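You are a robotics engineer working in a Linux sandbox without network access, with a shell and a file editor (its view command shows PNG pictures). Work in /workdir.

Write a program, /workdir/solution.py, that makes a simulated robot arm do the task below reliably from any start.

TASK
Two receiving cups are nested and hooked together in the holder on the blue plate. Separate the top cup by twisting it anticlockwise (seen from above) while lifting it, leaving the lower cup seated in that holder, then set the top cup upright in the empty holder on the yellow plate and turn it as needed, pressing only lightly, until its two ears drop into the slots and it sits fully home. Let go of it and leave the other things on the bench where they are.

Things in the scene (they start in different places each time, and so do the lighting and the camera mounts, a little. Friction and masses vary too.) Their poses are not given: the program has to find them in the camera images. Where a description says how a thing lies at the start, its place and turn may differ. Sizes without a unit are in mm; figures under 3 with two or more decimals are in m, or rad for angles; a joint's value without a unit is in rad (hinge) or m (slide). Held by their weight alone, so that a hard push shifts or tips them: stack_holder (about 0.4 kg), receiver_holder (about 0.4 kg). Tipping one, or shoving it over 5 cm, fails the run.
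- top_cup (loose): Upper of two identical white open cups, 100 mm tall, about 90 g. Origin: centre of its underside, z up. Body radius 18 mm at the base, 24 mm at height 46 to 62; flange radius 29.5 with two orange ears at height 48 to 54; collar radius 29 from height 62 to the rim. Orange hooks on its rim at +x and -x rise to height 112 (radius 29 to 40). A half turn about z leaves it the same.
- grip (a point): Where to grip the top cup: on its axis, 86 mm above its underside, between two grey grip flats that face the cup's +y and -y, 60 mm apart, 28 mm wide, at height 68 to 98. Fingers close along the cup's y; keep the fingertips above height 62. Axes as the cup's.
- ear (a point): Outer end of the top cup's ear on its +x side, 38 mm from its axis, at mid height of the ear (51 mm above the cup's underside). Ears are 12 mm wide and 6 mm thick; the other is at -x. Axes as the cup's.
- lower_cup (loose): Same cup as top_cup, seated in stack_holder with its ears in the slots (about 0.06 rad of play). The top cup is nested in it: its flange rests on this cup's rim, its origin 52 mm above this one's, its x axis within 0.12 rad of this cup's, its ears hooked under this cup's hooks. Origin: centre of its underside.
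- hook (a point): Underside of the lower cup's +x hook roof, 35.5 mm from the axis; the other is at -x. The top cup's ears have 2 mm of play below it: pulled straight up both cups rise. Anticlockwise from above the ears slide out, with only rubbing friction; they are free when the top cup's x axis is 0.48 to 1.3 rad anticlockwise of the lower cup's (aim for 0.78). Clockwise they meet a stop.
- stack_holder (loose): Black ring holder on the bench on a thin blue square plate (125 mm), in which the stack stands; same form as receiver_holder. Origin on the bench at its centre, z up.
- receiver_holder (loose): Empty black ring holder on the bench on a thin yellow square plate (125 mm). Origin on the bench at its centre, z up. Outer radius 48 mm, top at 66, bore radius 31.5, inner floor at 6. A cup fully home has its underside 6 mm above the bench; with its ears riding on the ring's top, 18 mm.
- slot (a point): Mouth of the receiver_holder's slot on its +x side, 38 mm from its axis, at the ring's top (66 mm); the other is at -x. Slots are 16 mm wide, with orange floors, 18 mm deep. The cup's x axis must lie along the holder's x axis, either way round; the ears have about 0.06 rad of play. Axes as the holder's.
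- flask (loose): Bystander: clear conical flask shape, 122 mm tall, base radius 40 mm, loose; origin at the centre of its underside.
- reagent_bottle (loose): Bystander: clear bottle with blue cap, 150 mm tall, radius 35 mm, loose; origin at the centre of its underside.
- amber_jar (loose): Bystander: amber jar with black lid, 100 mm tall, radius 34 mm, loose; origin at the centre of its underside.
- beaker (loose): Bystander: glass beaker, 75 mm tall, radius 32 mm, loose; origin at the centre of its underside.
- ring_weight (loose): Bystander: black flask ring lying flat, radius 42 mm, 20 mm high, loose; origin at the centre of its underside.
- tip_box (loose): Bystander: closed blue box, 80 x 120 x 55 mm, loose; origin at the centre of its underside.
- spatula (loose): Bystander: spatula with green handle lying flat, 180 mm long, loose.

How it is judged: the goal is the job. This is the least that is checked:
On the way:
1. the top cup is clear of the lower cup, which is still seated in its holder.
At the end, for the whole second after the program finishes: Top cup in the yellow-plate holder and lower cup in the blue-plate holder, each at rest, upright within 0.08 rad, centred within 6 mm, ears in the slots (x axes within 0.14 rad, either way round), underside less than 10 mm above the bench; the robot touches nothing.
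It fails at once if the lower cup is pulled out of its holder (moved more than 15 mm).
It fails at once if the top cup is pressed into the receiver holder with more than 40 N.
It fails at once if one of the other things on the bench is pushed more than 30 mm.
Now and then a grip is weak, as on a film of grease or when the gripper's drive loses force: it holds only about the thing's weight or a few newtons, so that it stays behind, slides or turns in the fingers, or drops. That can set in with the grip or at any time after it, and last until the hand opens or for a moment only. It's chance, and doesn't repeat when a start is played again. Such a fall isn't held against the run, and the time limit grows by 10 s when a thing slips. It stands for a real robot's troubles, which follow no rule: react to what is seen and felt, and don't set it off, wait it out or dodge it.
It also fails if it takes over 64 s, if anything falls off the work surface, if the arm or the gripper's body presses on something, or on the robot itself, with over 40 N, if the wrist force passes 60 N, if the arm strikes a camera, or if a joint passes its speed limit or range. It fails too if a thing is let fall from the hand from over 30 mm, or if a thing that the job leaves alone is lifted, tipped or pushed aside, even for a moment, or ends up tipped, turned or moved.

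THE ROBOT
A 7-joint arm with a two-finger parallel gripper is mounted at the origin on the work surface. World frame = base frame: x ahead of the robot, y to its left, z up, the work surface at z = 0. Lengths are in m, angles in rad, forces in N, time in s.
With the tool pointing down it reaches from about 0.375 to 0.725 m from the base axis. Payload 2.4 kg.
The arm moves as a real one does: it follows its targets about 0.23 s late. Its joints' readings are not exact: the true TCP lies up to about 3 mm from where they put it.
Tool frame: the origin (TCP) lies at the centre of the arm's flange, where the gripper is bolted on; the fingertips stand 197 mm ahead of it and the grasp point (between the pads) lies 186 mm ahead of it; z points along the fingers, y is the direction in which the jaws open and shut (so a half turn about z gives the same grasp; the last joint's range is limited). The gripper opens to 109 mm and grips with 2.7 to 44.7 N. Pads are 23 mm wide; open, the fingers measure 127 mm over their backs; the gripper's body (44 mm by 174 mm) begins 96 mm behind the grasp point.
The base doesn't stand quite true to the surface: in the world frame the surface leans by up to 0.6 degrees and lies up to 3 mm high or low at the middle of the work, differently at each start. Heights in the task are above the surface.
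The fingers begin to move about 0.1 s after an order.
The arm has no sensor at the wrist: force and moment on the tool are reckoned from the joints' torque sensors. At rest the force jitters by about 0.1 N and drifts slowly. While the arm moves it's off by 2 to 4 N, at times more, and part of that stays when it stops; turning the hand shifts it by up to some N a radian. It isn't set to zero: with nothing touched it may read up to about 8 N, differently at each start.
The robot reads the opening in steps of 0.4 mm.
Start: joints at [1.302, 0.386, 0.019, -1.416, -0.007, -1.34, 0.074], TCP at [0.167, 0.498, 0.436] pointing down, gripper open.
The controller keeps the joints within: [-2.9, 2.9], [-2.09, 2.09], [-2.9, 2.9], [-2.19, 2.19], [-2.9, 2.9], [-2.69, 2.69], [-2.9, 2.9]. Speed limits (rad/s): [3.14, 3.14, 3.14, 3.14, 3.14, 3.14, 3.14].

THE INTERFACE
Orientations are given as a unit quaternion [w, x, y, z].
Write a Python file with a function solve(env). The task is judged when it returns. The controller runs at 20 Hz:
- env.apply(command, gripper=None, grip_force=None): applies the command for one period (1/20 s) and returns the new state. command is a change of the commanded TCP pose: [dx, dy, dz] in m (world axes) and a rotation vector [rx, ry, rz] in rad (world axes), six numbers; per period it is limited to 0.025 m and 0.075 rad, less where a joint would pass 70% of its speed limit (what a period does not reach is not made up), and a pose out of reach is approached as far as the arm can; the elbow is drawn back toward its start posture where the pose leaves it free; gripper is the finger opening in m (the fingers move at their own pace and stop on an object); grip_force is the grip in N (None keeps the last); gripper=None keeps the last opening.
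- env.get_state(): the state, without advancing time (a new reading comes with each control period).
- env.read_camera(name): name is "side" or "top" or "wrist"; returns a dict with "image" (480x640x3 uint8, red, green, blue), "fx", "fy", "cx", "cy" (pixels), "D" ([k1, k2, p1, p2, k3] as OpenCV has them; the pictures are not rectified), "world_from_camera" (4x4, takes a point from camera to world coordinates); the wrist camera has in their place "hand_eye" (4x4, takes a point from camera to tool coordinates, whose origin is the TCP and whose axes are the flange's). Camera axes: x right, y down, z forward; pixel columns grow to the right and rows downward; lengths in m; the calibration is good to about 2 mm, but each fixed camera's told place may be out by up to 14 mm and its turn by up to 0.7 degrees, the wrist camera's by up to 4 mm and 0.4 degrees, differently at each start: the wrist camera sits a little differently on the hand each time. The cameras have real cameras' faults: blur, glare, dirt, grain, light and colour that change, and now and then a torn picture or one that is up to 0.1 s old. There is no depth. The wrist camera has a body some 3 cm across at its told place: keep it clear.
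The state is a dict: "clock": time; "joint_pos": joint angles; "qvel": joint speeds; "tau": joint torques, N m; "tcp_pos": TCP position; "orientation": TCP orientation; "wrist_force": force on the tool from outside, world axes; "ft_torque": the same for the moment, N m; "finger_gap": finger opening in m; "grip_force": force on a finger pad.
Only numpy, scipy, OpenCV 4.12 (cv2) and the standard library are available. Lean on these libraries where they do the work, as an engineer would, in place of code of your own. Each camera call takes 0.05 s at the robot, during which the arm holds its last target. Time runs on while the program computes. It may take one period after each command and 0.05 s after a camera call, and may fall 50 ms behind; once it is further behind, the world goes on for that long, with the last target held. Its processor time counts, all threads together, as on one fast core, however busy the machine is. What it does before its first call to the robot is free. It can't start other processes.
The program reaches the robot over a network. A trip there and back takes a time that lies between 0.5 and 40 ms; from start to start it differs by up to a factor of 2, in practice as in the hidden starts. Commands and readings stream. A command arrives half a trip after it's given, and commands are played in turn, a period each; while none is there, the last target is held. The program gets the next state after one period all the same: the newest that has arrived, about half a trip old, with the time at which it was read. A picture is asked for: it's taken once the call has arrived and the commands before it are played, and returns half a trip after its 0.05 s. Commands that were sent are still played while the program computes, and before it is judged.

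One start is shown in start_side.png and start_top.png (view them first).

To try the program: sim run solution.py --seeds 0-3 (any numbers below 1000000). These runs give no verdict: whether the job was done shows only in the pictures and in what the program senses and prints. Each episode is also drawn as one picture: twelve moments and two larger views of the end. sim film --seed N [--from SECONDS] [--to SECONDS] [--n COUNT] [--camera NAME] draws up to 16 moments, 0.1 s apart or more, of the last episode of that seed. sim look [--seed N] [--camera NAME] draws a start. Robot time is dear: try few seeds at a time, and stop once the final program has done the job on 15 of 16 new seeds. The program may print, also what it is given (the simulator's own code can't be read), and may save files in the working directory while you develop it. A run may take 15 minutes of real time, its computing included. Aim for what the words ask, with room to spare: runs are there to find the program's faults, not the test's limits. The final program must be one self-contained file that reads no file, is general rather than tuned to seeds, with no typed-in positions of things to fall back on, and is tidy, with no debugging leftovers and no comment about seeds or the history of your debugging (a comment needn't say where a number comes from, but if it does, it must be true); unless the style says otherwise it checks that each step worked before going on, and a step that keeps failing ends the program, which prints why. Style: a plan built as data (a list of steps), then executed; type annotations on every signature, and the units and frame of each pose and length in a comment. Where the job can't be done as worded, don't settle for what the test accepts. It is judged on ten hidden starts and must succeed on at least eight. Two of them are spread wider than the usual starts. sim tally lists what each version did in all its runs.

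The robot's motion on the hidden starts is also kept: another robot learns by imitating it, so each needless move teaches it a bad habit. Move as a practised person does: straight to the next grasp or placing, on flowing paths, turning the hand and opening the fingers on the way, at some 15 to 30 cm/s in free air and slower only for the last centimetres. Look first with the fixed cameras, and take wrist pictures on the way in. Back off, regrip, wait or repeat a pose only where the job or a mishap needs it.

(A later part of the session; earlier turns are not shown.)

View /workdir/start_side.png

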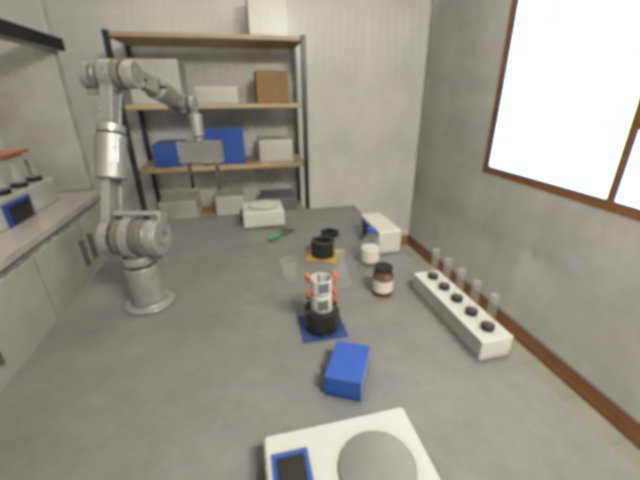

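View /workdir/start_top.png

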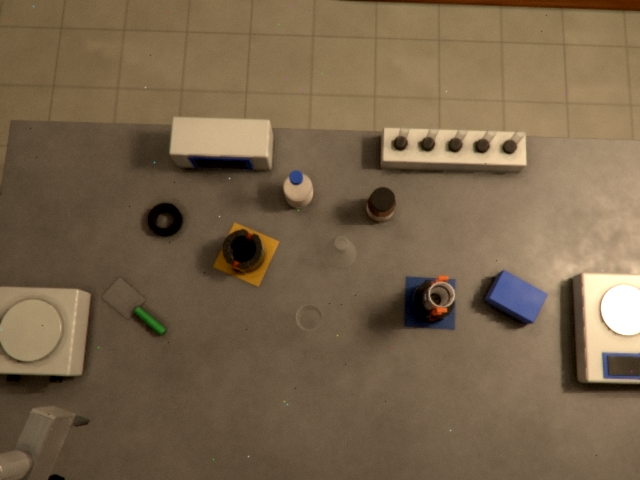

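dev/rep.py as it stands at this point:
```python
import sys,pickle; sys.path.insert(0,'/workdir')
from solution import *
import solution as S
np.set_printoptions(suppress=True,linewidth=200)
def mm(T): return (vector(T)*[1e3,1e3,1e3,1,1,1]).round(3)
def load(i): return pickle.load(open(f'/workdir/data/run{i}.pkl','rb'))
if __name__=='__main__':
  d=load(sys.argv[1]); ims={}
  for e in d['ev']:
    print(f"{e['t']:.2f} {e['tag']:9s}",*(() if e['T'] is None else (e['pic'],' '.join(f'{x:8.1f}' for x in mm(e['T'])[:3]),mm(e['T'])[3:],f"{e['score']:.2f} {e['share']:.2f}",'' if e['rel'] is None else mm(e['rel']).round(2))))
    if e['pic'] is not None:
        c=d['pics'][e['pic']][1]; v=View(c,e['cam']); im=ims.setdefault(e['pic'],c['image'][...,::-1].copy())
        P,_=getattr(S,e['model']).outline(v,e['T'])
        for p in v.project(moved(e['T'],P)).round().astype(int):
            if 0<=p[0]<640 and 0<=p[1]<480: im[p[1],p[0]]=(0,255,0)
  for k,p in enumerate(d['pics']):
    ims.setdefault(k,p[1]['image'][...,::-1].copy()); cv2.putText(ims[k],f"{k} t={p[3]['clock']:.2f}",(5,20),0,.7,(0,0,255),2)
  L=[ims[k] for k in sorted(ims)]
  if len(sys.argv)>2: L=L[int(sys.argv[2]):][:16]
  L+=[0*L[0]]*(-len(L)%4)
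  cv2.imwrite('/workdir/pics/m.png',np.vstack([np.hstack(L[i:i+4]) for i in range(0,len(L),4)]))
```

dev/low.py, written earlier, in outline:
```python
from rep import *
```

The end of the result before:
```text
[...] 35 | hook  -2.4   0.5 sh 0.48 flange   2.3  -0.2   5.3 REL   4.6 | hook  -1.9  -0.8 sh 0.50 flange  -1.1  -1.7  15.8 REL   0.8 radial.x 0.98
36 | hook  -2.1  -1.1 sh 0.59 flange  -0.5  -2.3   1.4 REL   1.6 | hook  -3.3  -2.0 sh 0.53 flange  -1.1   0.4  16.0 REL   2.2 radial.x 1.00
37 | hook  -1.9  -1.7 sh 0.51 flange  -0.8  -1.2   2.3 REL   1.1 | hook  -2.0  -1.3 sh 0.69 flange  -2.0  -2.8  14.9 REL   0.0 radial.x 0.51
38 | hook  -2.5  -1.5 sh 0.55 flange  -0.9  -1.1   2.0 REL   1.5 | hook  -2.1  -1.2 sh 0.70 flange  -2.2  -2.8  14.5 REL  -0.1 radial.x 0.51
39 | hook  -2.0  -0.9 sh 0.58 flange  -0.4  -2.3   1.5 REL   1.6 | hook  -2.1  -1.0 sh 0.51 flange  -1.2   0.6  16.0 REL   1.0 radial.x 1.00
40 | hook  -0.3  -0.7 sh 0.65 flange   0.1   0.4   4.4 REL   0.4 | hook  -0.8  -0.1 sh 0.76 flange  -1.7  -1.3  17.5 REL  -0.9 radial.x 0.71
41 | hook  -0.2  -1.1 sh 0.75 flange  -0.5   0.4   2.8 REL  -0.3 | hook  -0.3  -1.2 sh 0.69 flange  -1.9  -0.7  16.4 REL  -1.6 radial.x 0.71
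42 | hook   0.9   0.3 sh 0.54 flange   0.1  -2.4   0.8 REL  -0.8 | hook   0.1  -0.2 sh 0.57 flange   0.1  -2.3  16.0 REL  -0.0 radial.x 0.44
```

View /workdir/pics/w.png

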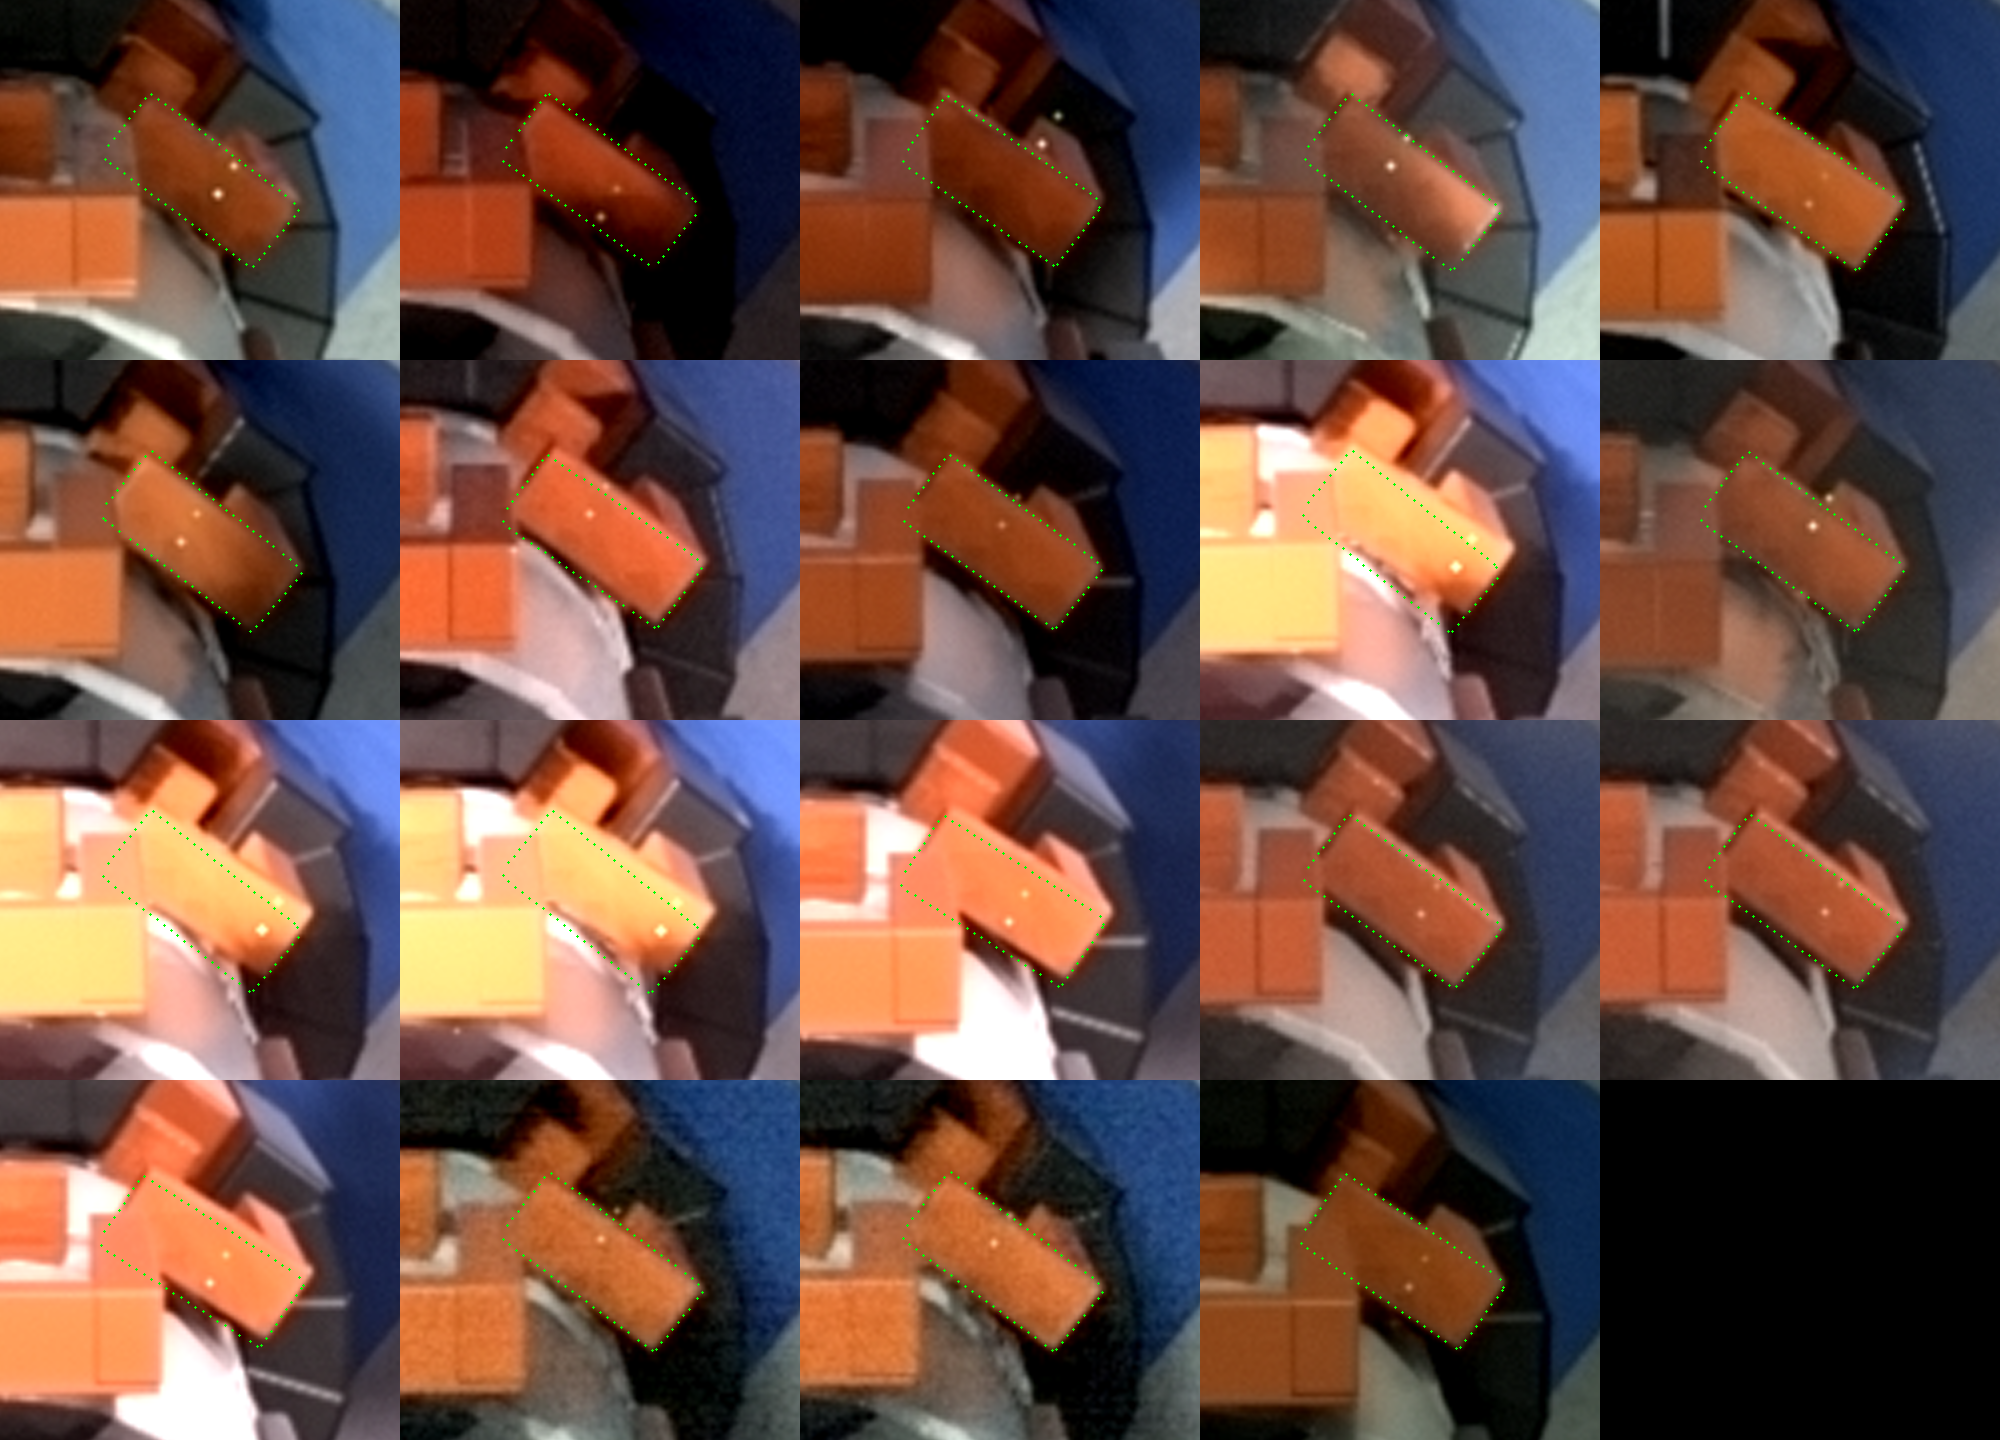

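```bash
cd /workdir && python3 - <<'E'
import sys; sys.path.insert(0,'dev')
from rep import *
# rectify pictures onto the planes of the rim and of the flange's top
T=[]
for r,k,z in ((41,22,.1),(40,24,.054),(41,21,.054),(37,15,.054),(31,16,.1),(40,20,.054)):
    d=load(r); e=[e for e in d['ev'] if e['pic']==k and e['model']=='CUP']; e=max(e,key=lambda e:e['share']); F=e['T']
    if (r,k)==(40,24): F=fit_cup(View(d['pics'][k][1],e['cam']),F@pose(z=.112)@pose(roll=.16)@pose(z=-.112),LOOSE)[0]
    v=View(d['pics'][k][1],e['cam']); g=np.linspace(.042,-.042,700); X,Y=np.meshgrid(g,g,indexing='ij')
    im=cv2.remap(v.shot['image'][...,::-1].copy(),v.project(moved(F,np.dstack([X,Y,0*X+z]))).astype('f4'),None,cv2.INTER_CUBIC)
    im=cv2.convertScaleAbs(im,alpha=230/np.percentile(im,99))
    for a in np.radians(np.arange(0,360,15)):
        cv2.circle(im,(int(350-np.sin(a)*29.5*700/84),int(350-np.cos(a)*29.5*700/84)),2,(0,0,255) if round(np.degrees(a))%45==0 else (0,255,0),-1)
    T.append(im)
cv2.imwrite('pics/w.png',np.vstack([np.hstack(T[:3]),np.hstack(T[3:])]))
E
```

View /workdir/pics/w.png

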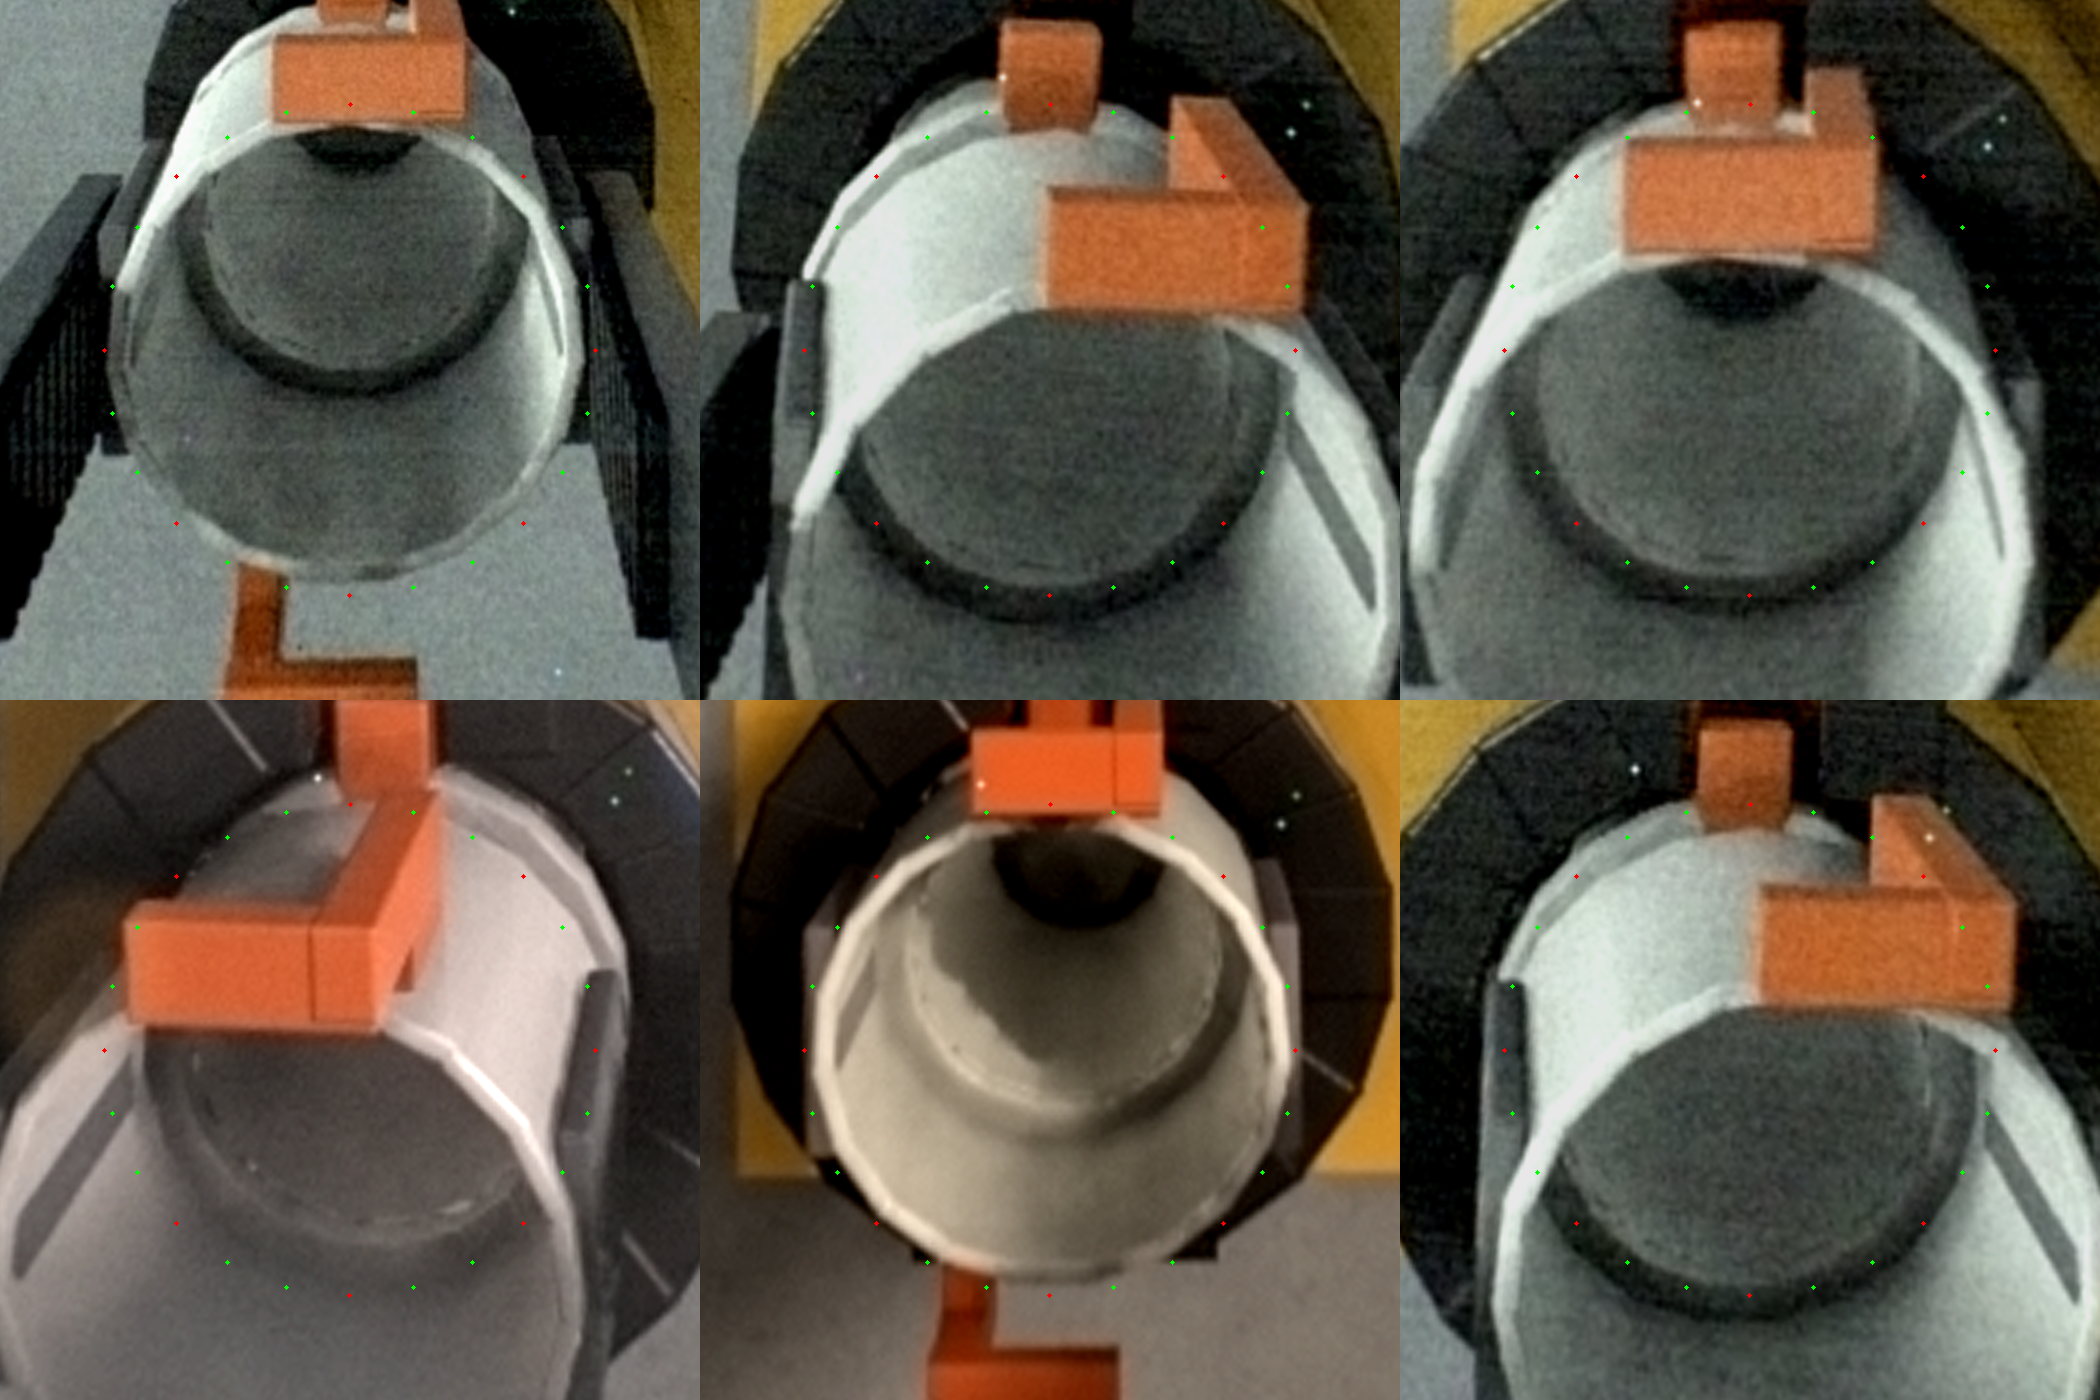

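```bash
cd /workdir && cat > dev/low.py <<'E'
from rep import *
HOOK=Model(ORANGE_PARTS[:2],(1,-.3,-.7),.0005,inside_cup)
SEAT=(.003,.003,1e-4,1e-4,1e-4,.001)
def hook(v,H,z=HOME):
    g=H@pose(z=z)
    if (inv(g)@(*v.eye,1))[0]<0: g=g@pose(yaw=np.pi)
    st=search(v,HOOK,[g],grid(.003,.001),.001)[0]
    return g,*max((fit(v,HOOK,st@pose(dx),SEAT,(3,3,2)) for dx in(0,-.001,.001)),key=lambda f:f[1])
if __name__=='__main__':
  tiles=[]
  for r in [*range(18,25),29,30,33,34,35,36,37,38,39,40,41,42]:
    d=load(r); ev=d['ev']; pads=[e for e in ev if e['tag']=='pads'][0]['T']; held=pose(z=-.001)@CUP_IN_HAND; out=[]
    pics=sorted({e['pic'] for e in ev if e['tag']=='held'})[:2]
    H=[e for e in ev if e['tag']=='holder' and e['pic']<=pics[0]][-1]['T']
    for k in pics:
        e=[e for e in ev if e['pic']==k][0]; c=d['pics'][k][1]; tool=e['cam']@inv(inv(pads)@c['hand_eye']); Hd=tool@HAND_IN_TOOL
        v=View(c,e['cam']); v.last_row=min(475,v.project(moved(tool,BODY_EDGE))[0,1]-4)
        T,s=fit_cup(v,Hd@held,HELD); held=inv(Hd)@T
        if k==pics[0]:
            ear=(T@(.033,0,.054,1))[:3]; ray=ear-v.eye; dz=(inv(H)@T)[2,3]-NESTED-.001; fix=pose(*-ray*dz/ray[2])@T; held0=inv(Hd)@fix
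            Hv=H
        else:
            Hv=fit(v,BLUE_HOLDER,H,ON_BENCH)[0]
        g,L,sh=hook(v,Hv); p=(inv(g)@L@(.0355,0,.11,1))[:3]*1e3-(35.5,0,0); f=(inv(g)@Hd@held0@(0,0,.051,1))[:3]*1e3
        out.append(f"| hook {p[0]:5.1f} {p[1]:5.1f} sh {sh:.2f} flange {f[0]:5.1f} {f[1]:5.1f} {f[2]-103:5.1f} REL {f[0]-p[0]:5.1f}")
        if k==pics[0]:
            im=cv2.resize(c['image'][...,::-1],None,fx=4,fy=4,interpolation=cv2.INTER_CUBIC)
            Q=(v.project(moved(L,HOOK.outline(v,L)[0]))+.5)*4-.5
            for q in Q[::2]: cv2.circle(im,tuple(q.round().astype(int)),1,(0,255,0),-1)
            x,y=Q.mean(0).astype(int); tiles.append(im[y-180:y+180,x-200:x+200]); u=H[:2,3]/np.linalg.norm(H[:2,3])
    print(r,*out,'radial.x %.2f'%(g[:2,0]@u))
  tiles+=[0*tiles[0]]*(-len(tiles)%5); cv2.imwrite('pics/w.png',np.vstack([np.hstack(tiles[i:i+5]) for i in range(0,len(tiles),5)]))
E
python3 dev/low.py
```

View /workdir/pics/w.png

```text
18 | hook  -0.2  -2.1 sh 0.50 flange  -0.0  -2.8   1.0 REL   0.1 | hook  -0.4  -0.9 sh 0.59 flange  -0.7  -2.9  13.1 REL  -0.4 radial.x 0.58
19 | hook  -1.0  -1.0 sh 0.64 flange  -0.9  -1.3   1.0 REL   0.1 | hook  -1.9  -0.3 sh 0.65 flange  -2.5  -0.9  15.1 REL  -0.6 radial.x 1.00
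20 | hook  -0.2  -1.6 sh 0.53 flange   0.3  -2.0   1.0 REL   0.6 | hook   0.4  -0.5 sh 0.75 flange  -1.8  -3.1   5.1 REL  -2.1 radial.x 0.69
21 | hook  -0.7  -0.9 sh 0.59 flange  -0.9   0.1   1.0 REL  -0.1 | hook  -1.3  -0.6 sh 0.52 flange  -1.9  -1.1  15.0 REL  -0.7 radial.x 0.34
22 | hook   0.0  -1.1 sh 0.48 flange  -1.2  -0.7   1.0 REL  -1.2 | hook  -0.5  -0.2 sh 0.68 flange  -2.3  -0.0   6.5 REL  -1.8 radial.x 0.99
23 | hook  -1.0  -0.8 sh 0.64 flange  -1.1   1.1   1.0 REL  -0.1 | hook   0.2  -1.6 sh 0.68 flange  -0.6   0.3  14.6 REL  -0.7 radial.x 1.00
24 | hook  -2.5  -0.2 sh 0.55 flange  -2.1   1.3   1.0 REL   0.4 | hook  -0.4   0.6 sh 0.50 flange  -1.9   2.0  13.6 REL  -1.4 radial.x 0.56
29 | hook  -0.7  -1.2 sh 0.68 flange  -0.7   0.3   1.0 REL  -0.0 | hook  -0.3  -1.4 sh 0.58 flange  -1.5  -0.0  15.3 REL  -1.3 radial.x 0.91
30 | hook  -2.2  -0.8 sh 0.31 flange  -1.3  -2.8   1.0 REL   0.9 | hook  -1.1  -0.7 sh 0.40 flange  -1.9  -2.5  14.5 REL  -0.9 radial.x 0.98
33 | hook   0.1   0.8 sh 0.59 flange  -0.7   0.6   1.0 REL  -0.8 | hook   0.5   1.4 sh 0.66 flange  -0.8   1.0  15.6 REL  -1.3 radial.x 0.97
34 | hook  -0.6  -0.2 sh 0.36 flange  -1.0  -2.6   1.0 REL  -0.4 | hook  -1.3  -0.7 sh 0.38 flange  -1.9  -2.1  10.2 REL  -0.6 radial.x 0.98
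35 | hook  -2.5   0.1 sh 0.28 flange   1.4  -0.5   1.0 REL   3.8 | hook  -1.2  -0.4 sh 0.38 flange   0.4   0.0  14.1 REL   1.6 radial.x 0.98
36 | hook  -1.8  -1.1 sh 0.49 flange  -0.6  -2.4   1.0 REL   1.3 | hook  -3.2  -0.9 sh 0.56 flange  -2.4  -0.4  10.2 REL   0.8 radial.x 1.00
37 | hook  -0.6  -1.7 sh 0.51 flange  -1.0  -1.3   1.0 REL  -0.4 | hook  -1.8  -1.4 sh 0.53 flange  -1.7  -1.6  15.1 REL   0.0 radial.x 0.52
38 | hook  -0.9  -1.6 sh 0.52 flange  -1.1  -1.2   1.0 REL  -0.2 | hook  -1.3  -1.6 sh 0.61 flange  -1.7  -1.8  15.5 REL  -0.4 radial.x 0.52
39 | hook  -2.1  -0.8 sh 0.48 flange  -0.5  -2.3   1.0 REL   1.6 | hook  -3.0  -1.0 sh 0.53 flange  -2.1   0.3  14.1 REL   0.9 radial.x 1.00
40 | hook  -0.4  -0.7 sh 0.72 flange  -0.7   0.1   1.0 REL  -0.2 | hook  -0.8  -0.1 sh 0.74 flange  -1.8  -1.2  14.0 REL  -1.1 radial.x 0.71
41 | hook  -0.2  -1.1 sh 0.73 flange  -0.9   0.3   1.0 REL  -0.6 | hook   0.0  -1.2 sh 0.66 flange  -1.2  -0.2  14.8 REL  -1.2 radial.x 0.71
42 | hook   1.0   0.4 sh 0.64 flange   0.1  -2.4   1.0 REL  -0.9 | hook   0.9   0.4 sh 0.63 flange   0.3  -1.9  15.0 REL  -0.6 radial.x 0.43
```

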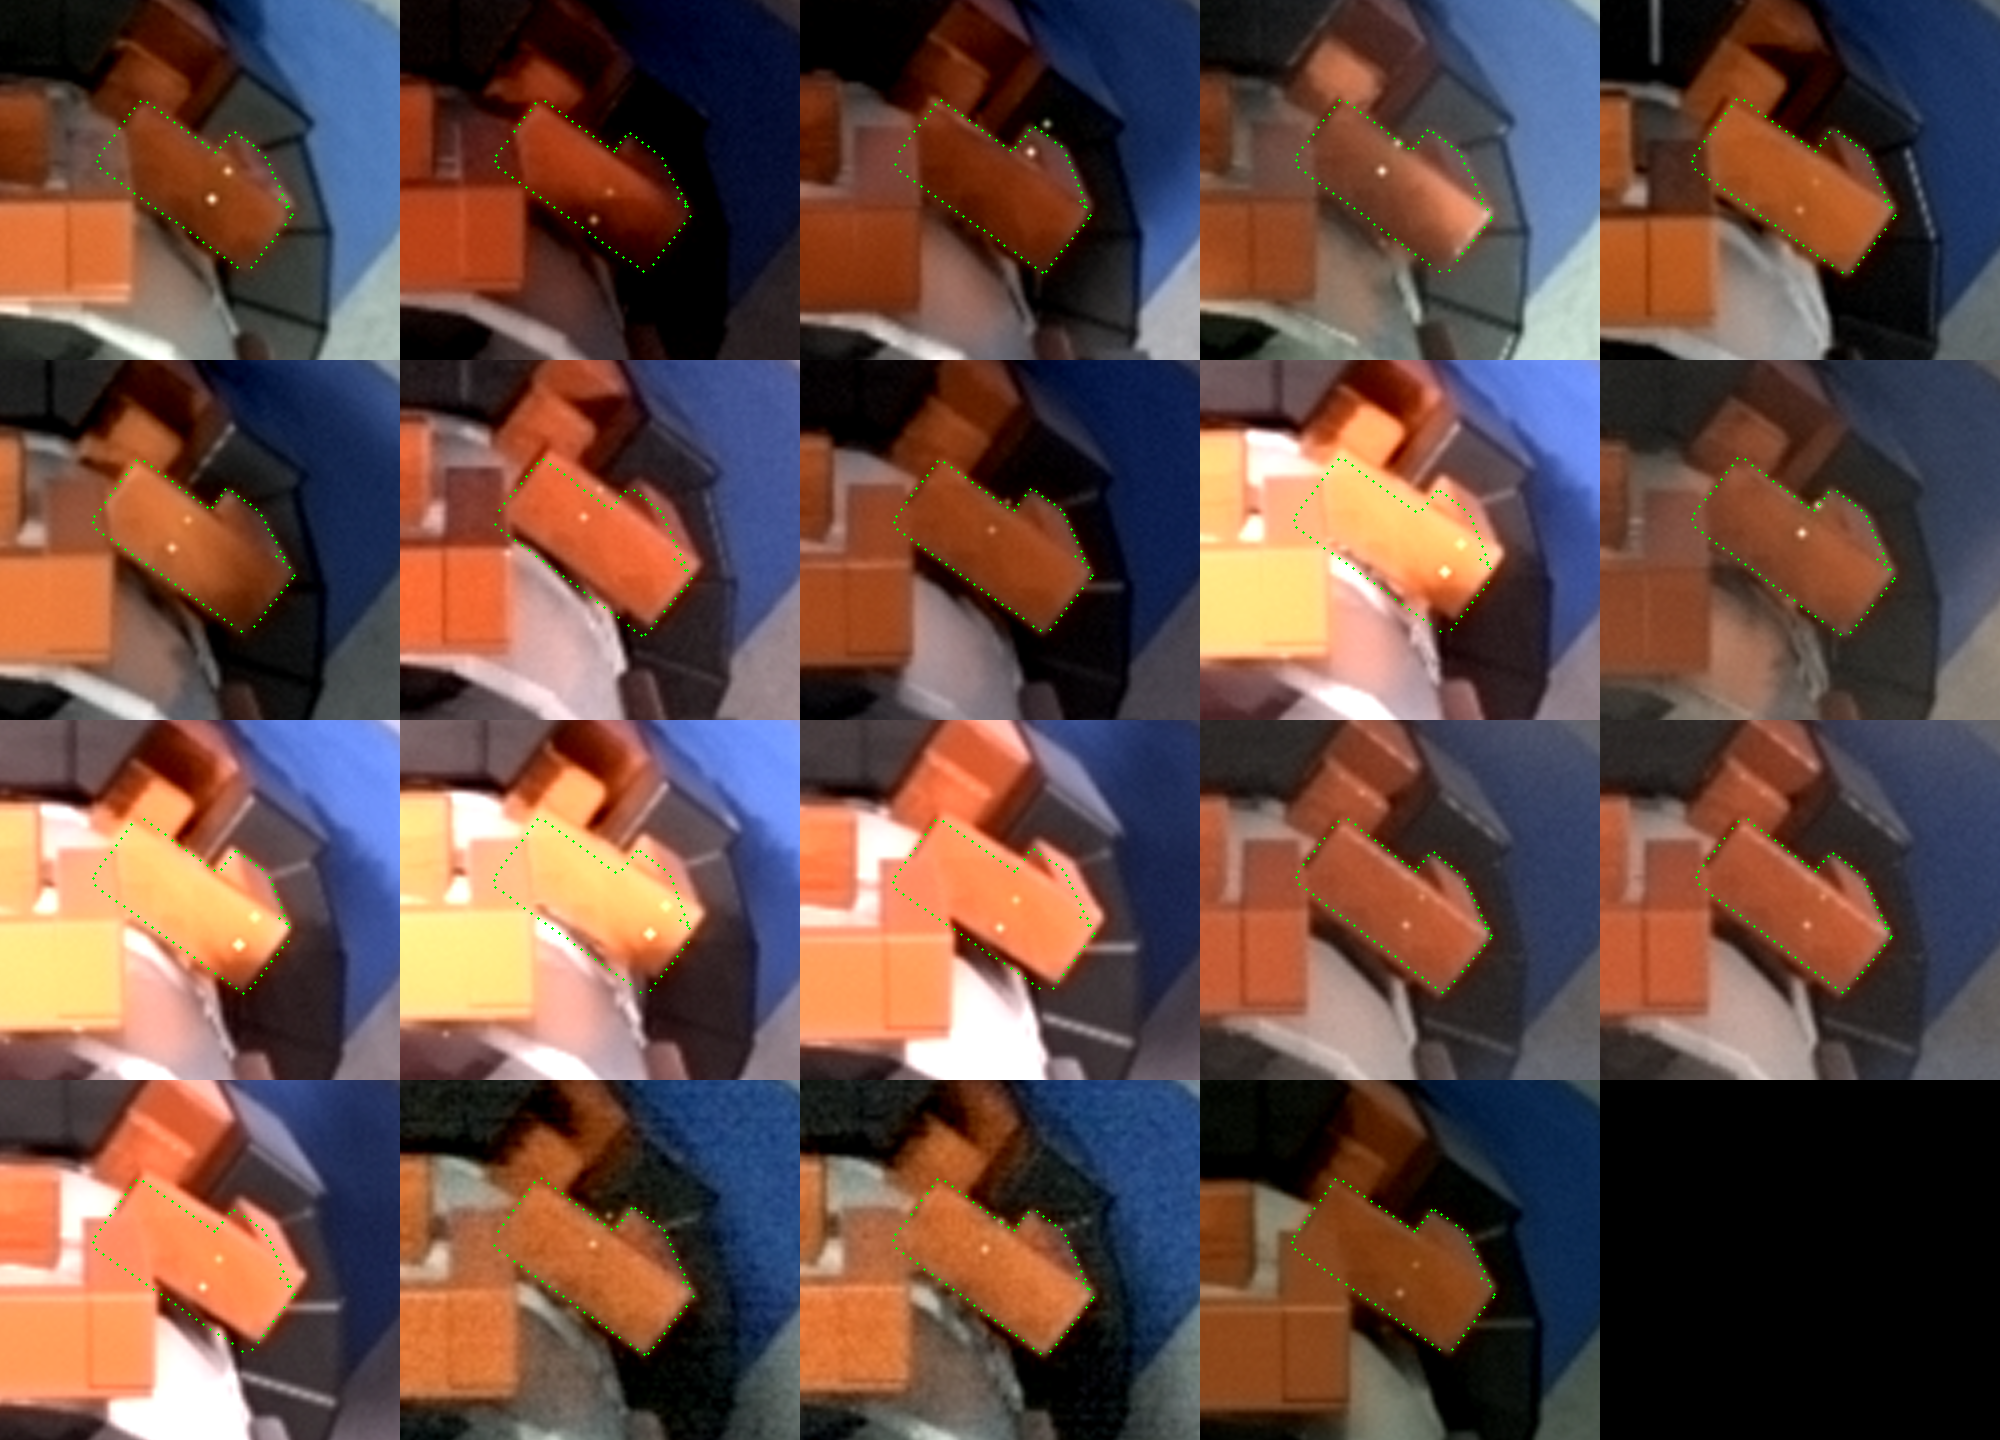

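```bash
cd /workdir && sed -i "s/.0005,inside_cup)/.0005,lambda p:(p[...,0]<.033)|(p[...,1]>.005))/; s/return g,\*max.*/return g,*fit(v,HOOK,st,SEAT,(3,3,2))/; s/grid(.003,.001),.001)/grid(.004,.001),.001)/" dev/low.py && python3 dev/low.py; cat > dev/along.py <<'E'
from low import *
for r in [*range(18,25),29,30,33,34,36,37,40,42]:
    d=load(r); ev=d['ev']; pads=[e for e in ev if e['tag']=='pads'][0]['T']; out=[]
    for n,k in enumerate(sorted({e['pic'] for e in ev if e['tag']=='held'})[:4]):
        e=[e for e in ev if e['pic']==k][0]; c=d['pics'][k][1]; Hd=e['cam']@inv(inv(pads)@c['hand_eye'])@HAND_IN_TOOL
        v=View(c,e['cam']); top=[x for x in ev if x['pic']==k and x['tag']=='held'][0]['T']
        out.append(round(hook(v,top@pose(z=-.055,yaw=-.78),0)[2],2))
    print(r,out)
# the failed episode's film frames
d=load(42); c=d['pics'][6][1]; e=[x for x in d['ev'] if x['pic']==6][0]; f=cv2.imread('/workdir/pics/f112.png')[...,::-1]
for im in (f[:450,:600],f[:450,600:],f[450:,:600],f[450:,600:]):
    v=View(dict(c,image=cv2.resize(im,(640,480),interpolation=cv2.INTER_CUBIC),D=np.zeros(5)),e['cam'])
    top,s=fit_cup(v,search(v,CUP,[e['T']],grid(.006,.001),.0025)[0],HELD); g,L,sh=hook(v,top@pose(z=-.055,yaw=-.78),0)
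    print('film',round(s,2),round(sh,2),mm(inv(g)@L)[:2])
E
python3 dev/along.py
```

View /workdir/pics/w.png

```text
Traceback (most recent call last):
  File "/workdir/dev/low.py", line 24, in <module>
    g,L,sh=hook(v,Hv); p=(inv(g)@L@(.0355,0,.11,1))[:3]*1e3-(35.5,0,0); f=(inv(g)@Hd@held0@(0,0,.051,1))[:3]*1e3
           ~~~~^^^^^^
  File "/workdir/dev/low.py", line 7, in hook
    st=search(v,HOOK,[g],grid(.004,.001),.001)[0]
       ~~~~~~^^^^^^^^^^^^^^^^^^^^^^^^^^^^^^^^^
  File "/workdir/solution.py", line 253, in search
    inner, outer = np.split(view.sample(view.project(probes)) @ model.colour, 2, axis=1)
                            ~~~~~~~~~~~^^^^^^^^^^^^^^^^^^^^^^
  File "/workdir/solution.py", line 144, in sample
    return cv2.remap(self.rgb, pixels.astype(np.float32), None, cv2.INTER_LINEAR,
           ~~~~~~~~~^^^^^^^^^^^^^^^^^^^^^^^^^^^^^^^^^^^^^^^^^^^^^^^^^^^^^^^^^^^^^
cv2.error: OpenCV(4.12.0) /io/opencv/modules/imgproc/src/imgwarp.cpp:1703: error: (-215:Assertion failed) !_map1.empty() in function 'remap'

Traceback (most recent call last):
  File "/workdir/dev/along.py", line 7, in <module>
    out.append(round(hook(v,top@pose(z=-.055,yaw=-.78),0)[2],2))
                     ~~~~^^^^^^^^^^^^^^^^^^^^^^^^^^^^^^^^
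  File "/workdir/dev/low.py", line 7, in hook
    st=search(v,HOOK,[g],grid(.004,.001),.001)[0]
       ~~~~~~^^^^^^^^^^^^^^^^^^^^^^^^^^^^^^^^^
  File "/workdir/solution.py", line 253, in search
    inner, outer = np.split(view.sample(view.project(probes)) @ model.colour, 2, axis=1)
                            ~~~~~~~~~~~^^^^^^^^^^^^^^^^^^^^^^
  File "/workdir/solution.py", line 144, in sample
    return cv2.remap(self.rgb, pixels.astype(np.float32), None, cv2.INTER_LINEAR,
           ~~~~~~~~~^^^^^^^^^^^^^^^^^^^^^^^^^^^^^^^^^^^^^^^^^^^^^^^^^^^^^^^^^^^^^
cv2.error: OpenCV(4.12.0) /io/opencv/modules/imgproc/src/imgwarp.cpp:1703: error: (-215:Assertion failed) !_map1.empty() in function 'remap'
```

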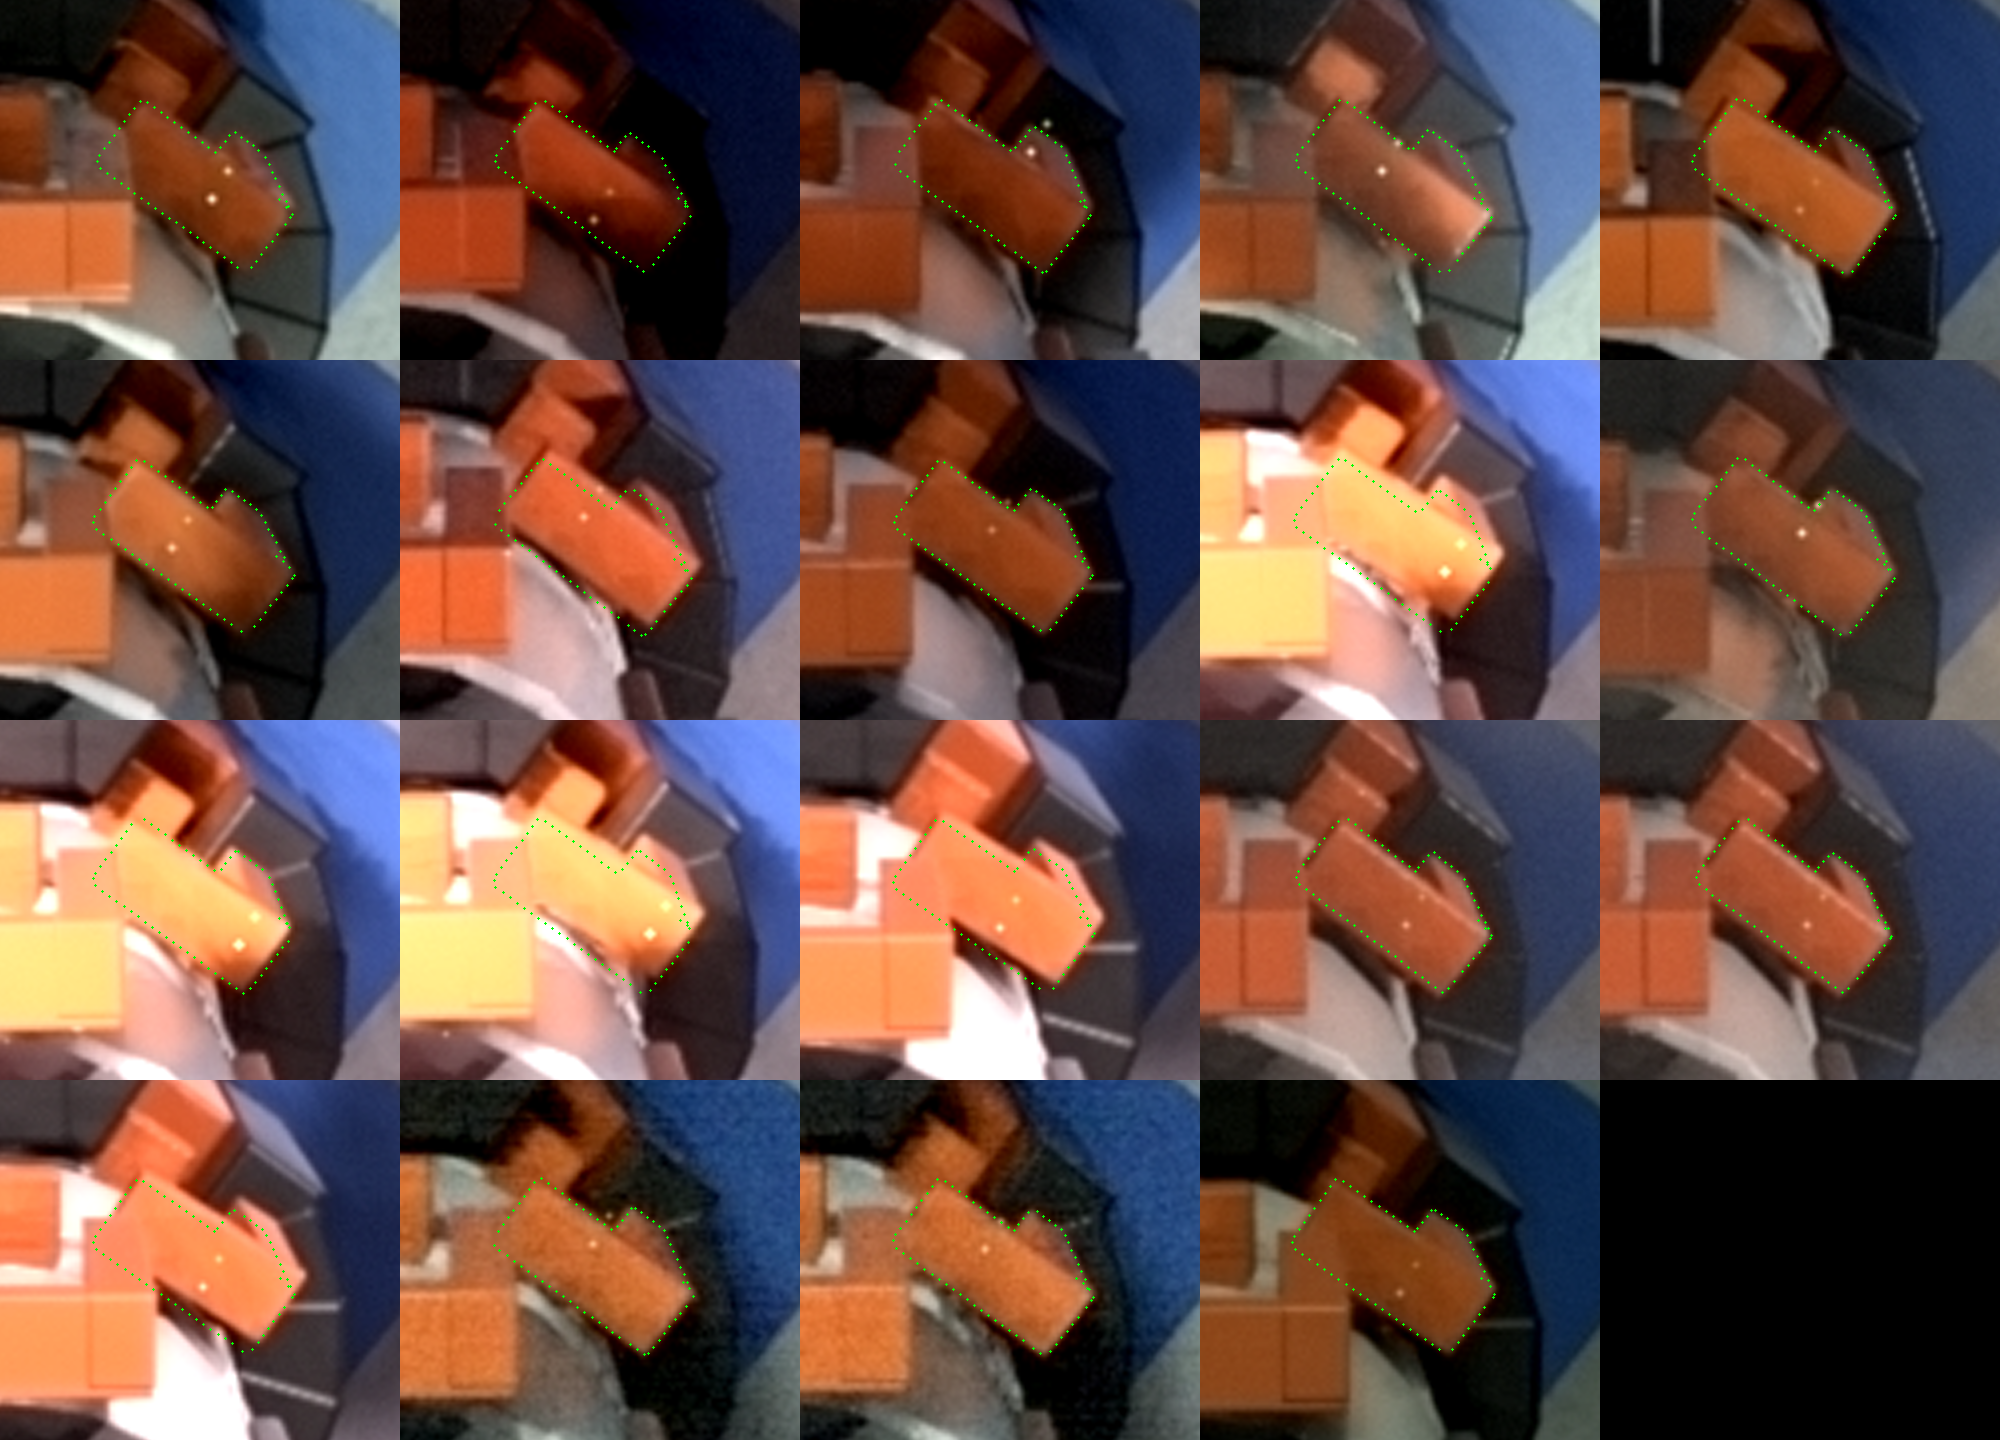

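```bash
cd /workdir && sed -i "s/lambda p:(p\[...,0\]<.033)|(p\[...,1\]>.005)/lambda p:((p[...,0]<.033)|(p[...,1]>.006))\&(p[...,2]<.115)/" dev/low.py && python3 dev/low.py && python3 dev/along.py
```

```text
18 | hook   0.1  -2.1 sh 0.66 flange  -0.0  -2.8   1.0 REL  -0.2 | hook  -0.0  -0.9 sh 0.91 flange  -0.7  -2.9  13.1 REL  -0.7 radial.x 0.58
19 | hook  -1.0  -1.0 sh 0.91 flange  -0.9  -1.3   1.0 REL   0.1 | hook  -1.8  -0.4 sh 0.89 flange  -2.5  -0.9  15.1 REL  -0.7 radial.x 1.00
20 | hook   0.1  -1.6 sh 0.69 flange   0.3  -2.0   1.0 REL   0.3 | hook   0.5  -0.6 sh 0.81 flange  -1.8  -3.1   5.1 REL  -2.3 radial.x 0.69
21 | hook  -0.5  -0.9 sh 0.81 flange  -0.9   0.1   1.0 REL  -0.3 | hook  -1.0  -0.7 sh 0.73 flange  -1.9  -1.1  15.0 REL  -1.0 radial.x 0.34
22 | hook   0.4  -1.1 sh 0.80 flange  -1.2  -0.7   1.0 REL  -1.5 | hook  -0.4  -0.3 sh 0.91 flange  -2.3  -0.0   6.5 REL  -1.9 radial.x 0.99
23 | hook  -0.9  -0.8 sh 0.88 flange  -1.1   1.1   1.0 REL  -0.3 | hook   0.5  -1.6 sh 0.71 flange  -0.6   0.3  14.6 REL  -1.1 radial.x 1.00
24 | hook  -0.4  -0.3 sh 0.79 flange  -2.1   1.3   1.0 REL  -1.7 | hook   0.5   0.5 sh 0.73 flange  -1.9   2.0  13.6 REL  -2.4 radial.x 0.56
29 | hook  -0.3  -1.2 sh 0.80 flange  -0.7   0.3   1.0 REL  -0.4 | hook   0.2  -1.5 sh 0.72 flange  -1.5  -0.0  15.3 REL  -1.7 radial.x 0.91
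30 | hook   0.4  -0.9 sh 0.43 flange  -1.3  -2.8   1.0 REL  -1.7 | hook   0.6  -0.7 sh 0.56 flange  -1.9  -2.5  14.5 REL  -2.6 radial.x 0.98
33 | hook   0.3   0.8 sh 0.56 flange  -0.7   0.6   1.0 REL  -1.0 | hook   0.8   1.3 sh 0.64 flange  -0.8   1.0  15.6 REL  -1.6 radial.x 0.97
34 | hook  -0.4  -0.2 sh 0.47 flange  -1.0  -2.6   1.0 REL  -0.7 | hook   0.2  -0.8 sh 0.61 flange  -1.9  -2.1  10.2 REL  -2.1 radial.x 0.98
35 | hook   0.2  -0.1 sh 0.41 flange   1.4  -0.5   1.0 REL   1.2 | hook   0.6  -0.4 sh 0.62 flange   0.4   0.0  14.1 REL  -0.2 radial.x 0.98
36 | hook   0.4  -1.2 sh 0.75 flange  -0.6  -2.4   1.0 REL  -1.0 | hook  -0.6  -1.1 sh 0.86 flange  -2.4  -0.4  10.2 REL  -1.7 radial.x 1.00
37 | hook  -0.5  -1.8 sh 0.76 flange  -1.0  -1.3   1.0 REL  -0.5 | hook  -0.7  -1.6 sh 0.86 flange  -1.7  -1.6  15.1 REL  -1.0 radial.x 0.52
38 | hook  -0.8  -1.7 sh 0.76 flange  -1.1  -1.2   1.0 REL  -0.3 | hook  -0.8  -1.7 sh 0.86 flange  -1.7  -1.8  15.5 REL  -1.0 radial.x 0.52
39 | hook   0.5  -0.9 sh 0.64 flange  -0.5  -2.3   1.0 REL  -1.0 | hook  -0.5  -1.2 sh 0.80 flange  -2.1   0.3  14.1 REL  -1.6 radial.x 1.00
40 | hook  -0.3  -0.6 sh 0.86 flange  -0.7   0.1   1.0 REL  -0.3 | hook  -0.5  -0.1 sh 0.89 flange  -1.8  -1.2  14.0 REL  -1.4 radial.x 0.71
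41 | hook  -0.1  -1.1 sh 0.72 flange  -0.9   0.3   1.0 REL  -0.8 | hook   0.4  -1.3 sh 0.84 flange  -1.2  -0.2  14.8 REL  -1.5 radial.x 0.71
42 | hook   1.1   0.4 sh 0.81 flange   0.1  -2.4   1.0 REL  -1.0 | hook   1.1   0.4 sh 0.79 flange   0.3  -1.9  15.0 REL  -0.8 radial.x 0.43
18 [0.49, 0.63, 0.15, 0.0]
19 [0.57, 0.77, 0.28, 0.0]
20 [0.63, 0.85, 0.13, 0.0]
21 [0.4, 0.64, 0.22, 0.0]
22 [0.51, 0.82, 0.15, 0.0]
23 [0.56, 0.75, 0.28, 0.0]
24 [0.64, 0.69, 0.25, 0.19]
29 [0.5, 0.76, 0.26]
30 [0.44, 0.64, 0.74, 0.62]
33 [0.34, 0.66, 0.24, 0.0]
34 [0.64, 0.72, 0.32, 0.0]
36 [0.58, 0.64, 0.0, 0.0]
37 [0.55, 0.82, 0.26, 0.0]
40 [0.55, 0.69, 0.24, 0.0]
42 [0.16, 0.7]
film 0.72 0.45 [2.314 4.366]
film 0.69 0.55 [2.495 2.476]
film 0.69 0.55 [2.516 1.941]
film 0.71 0.45 [2.522 2.53 ]
```

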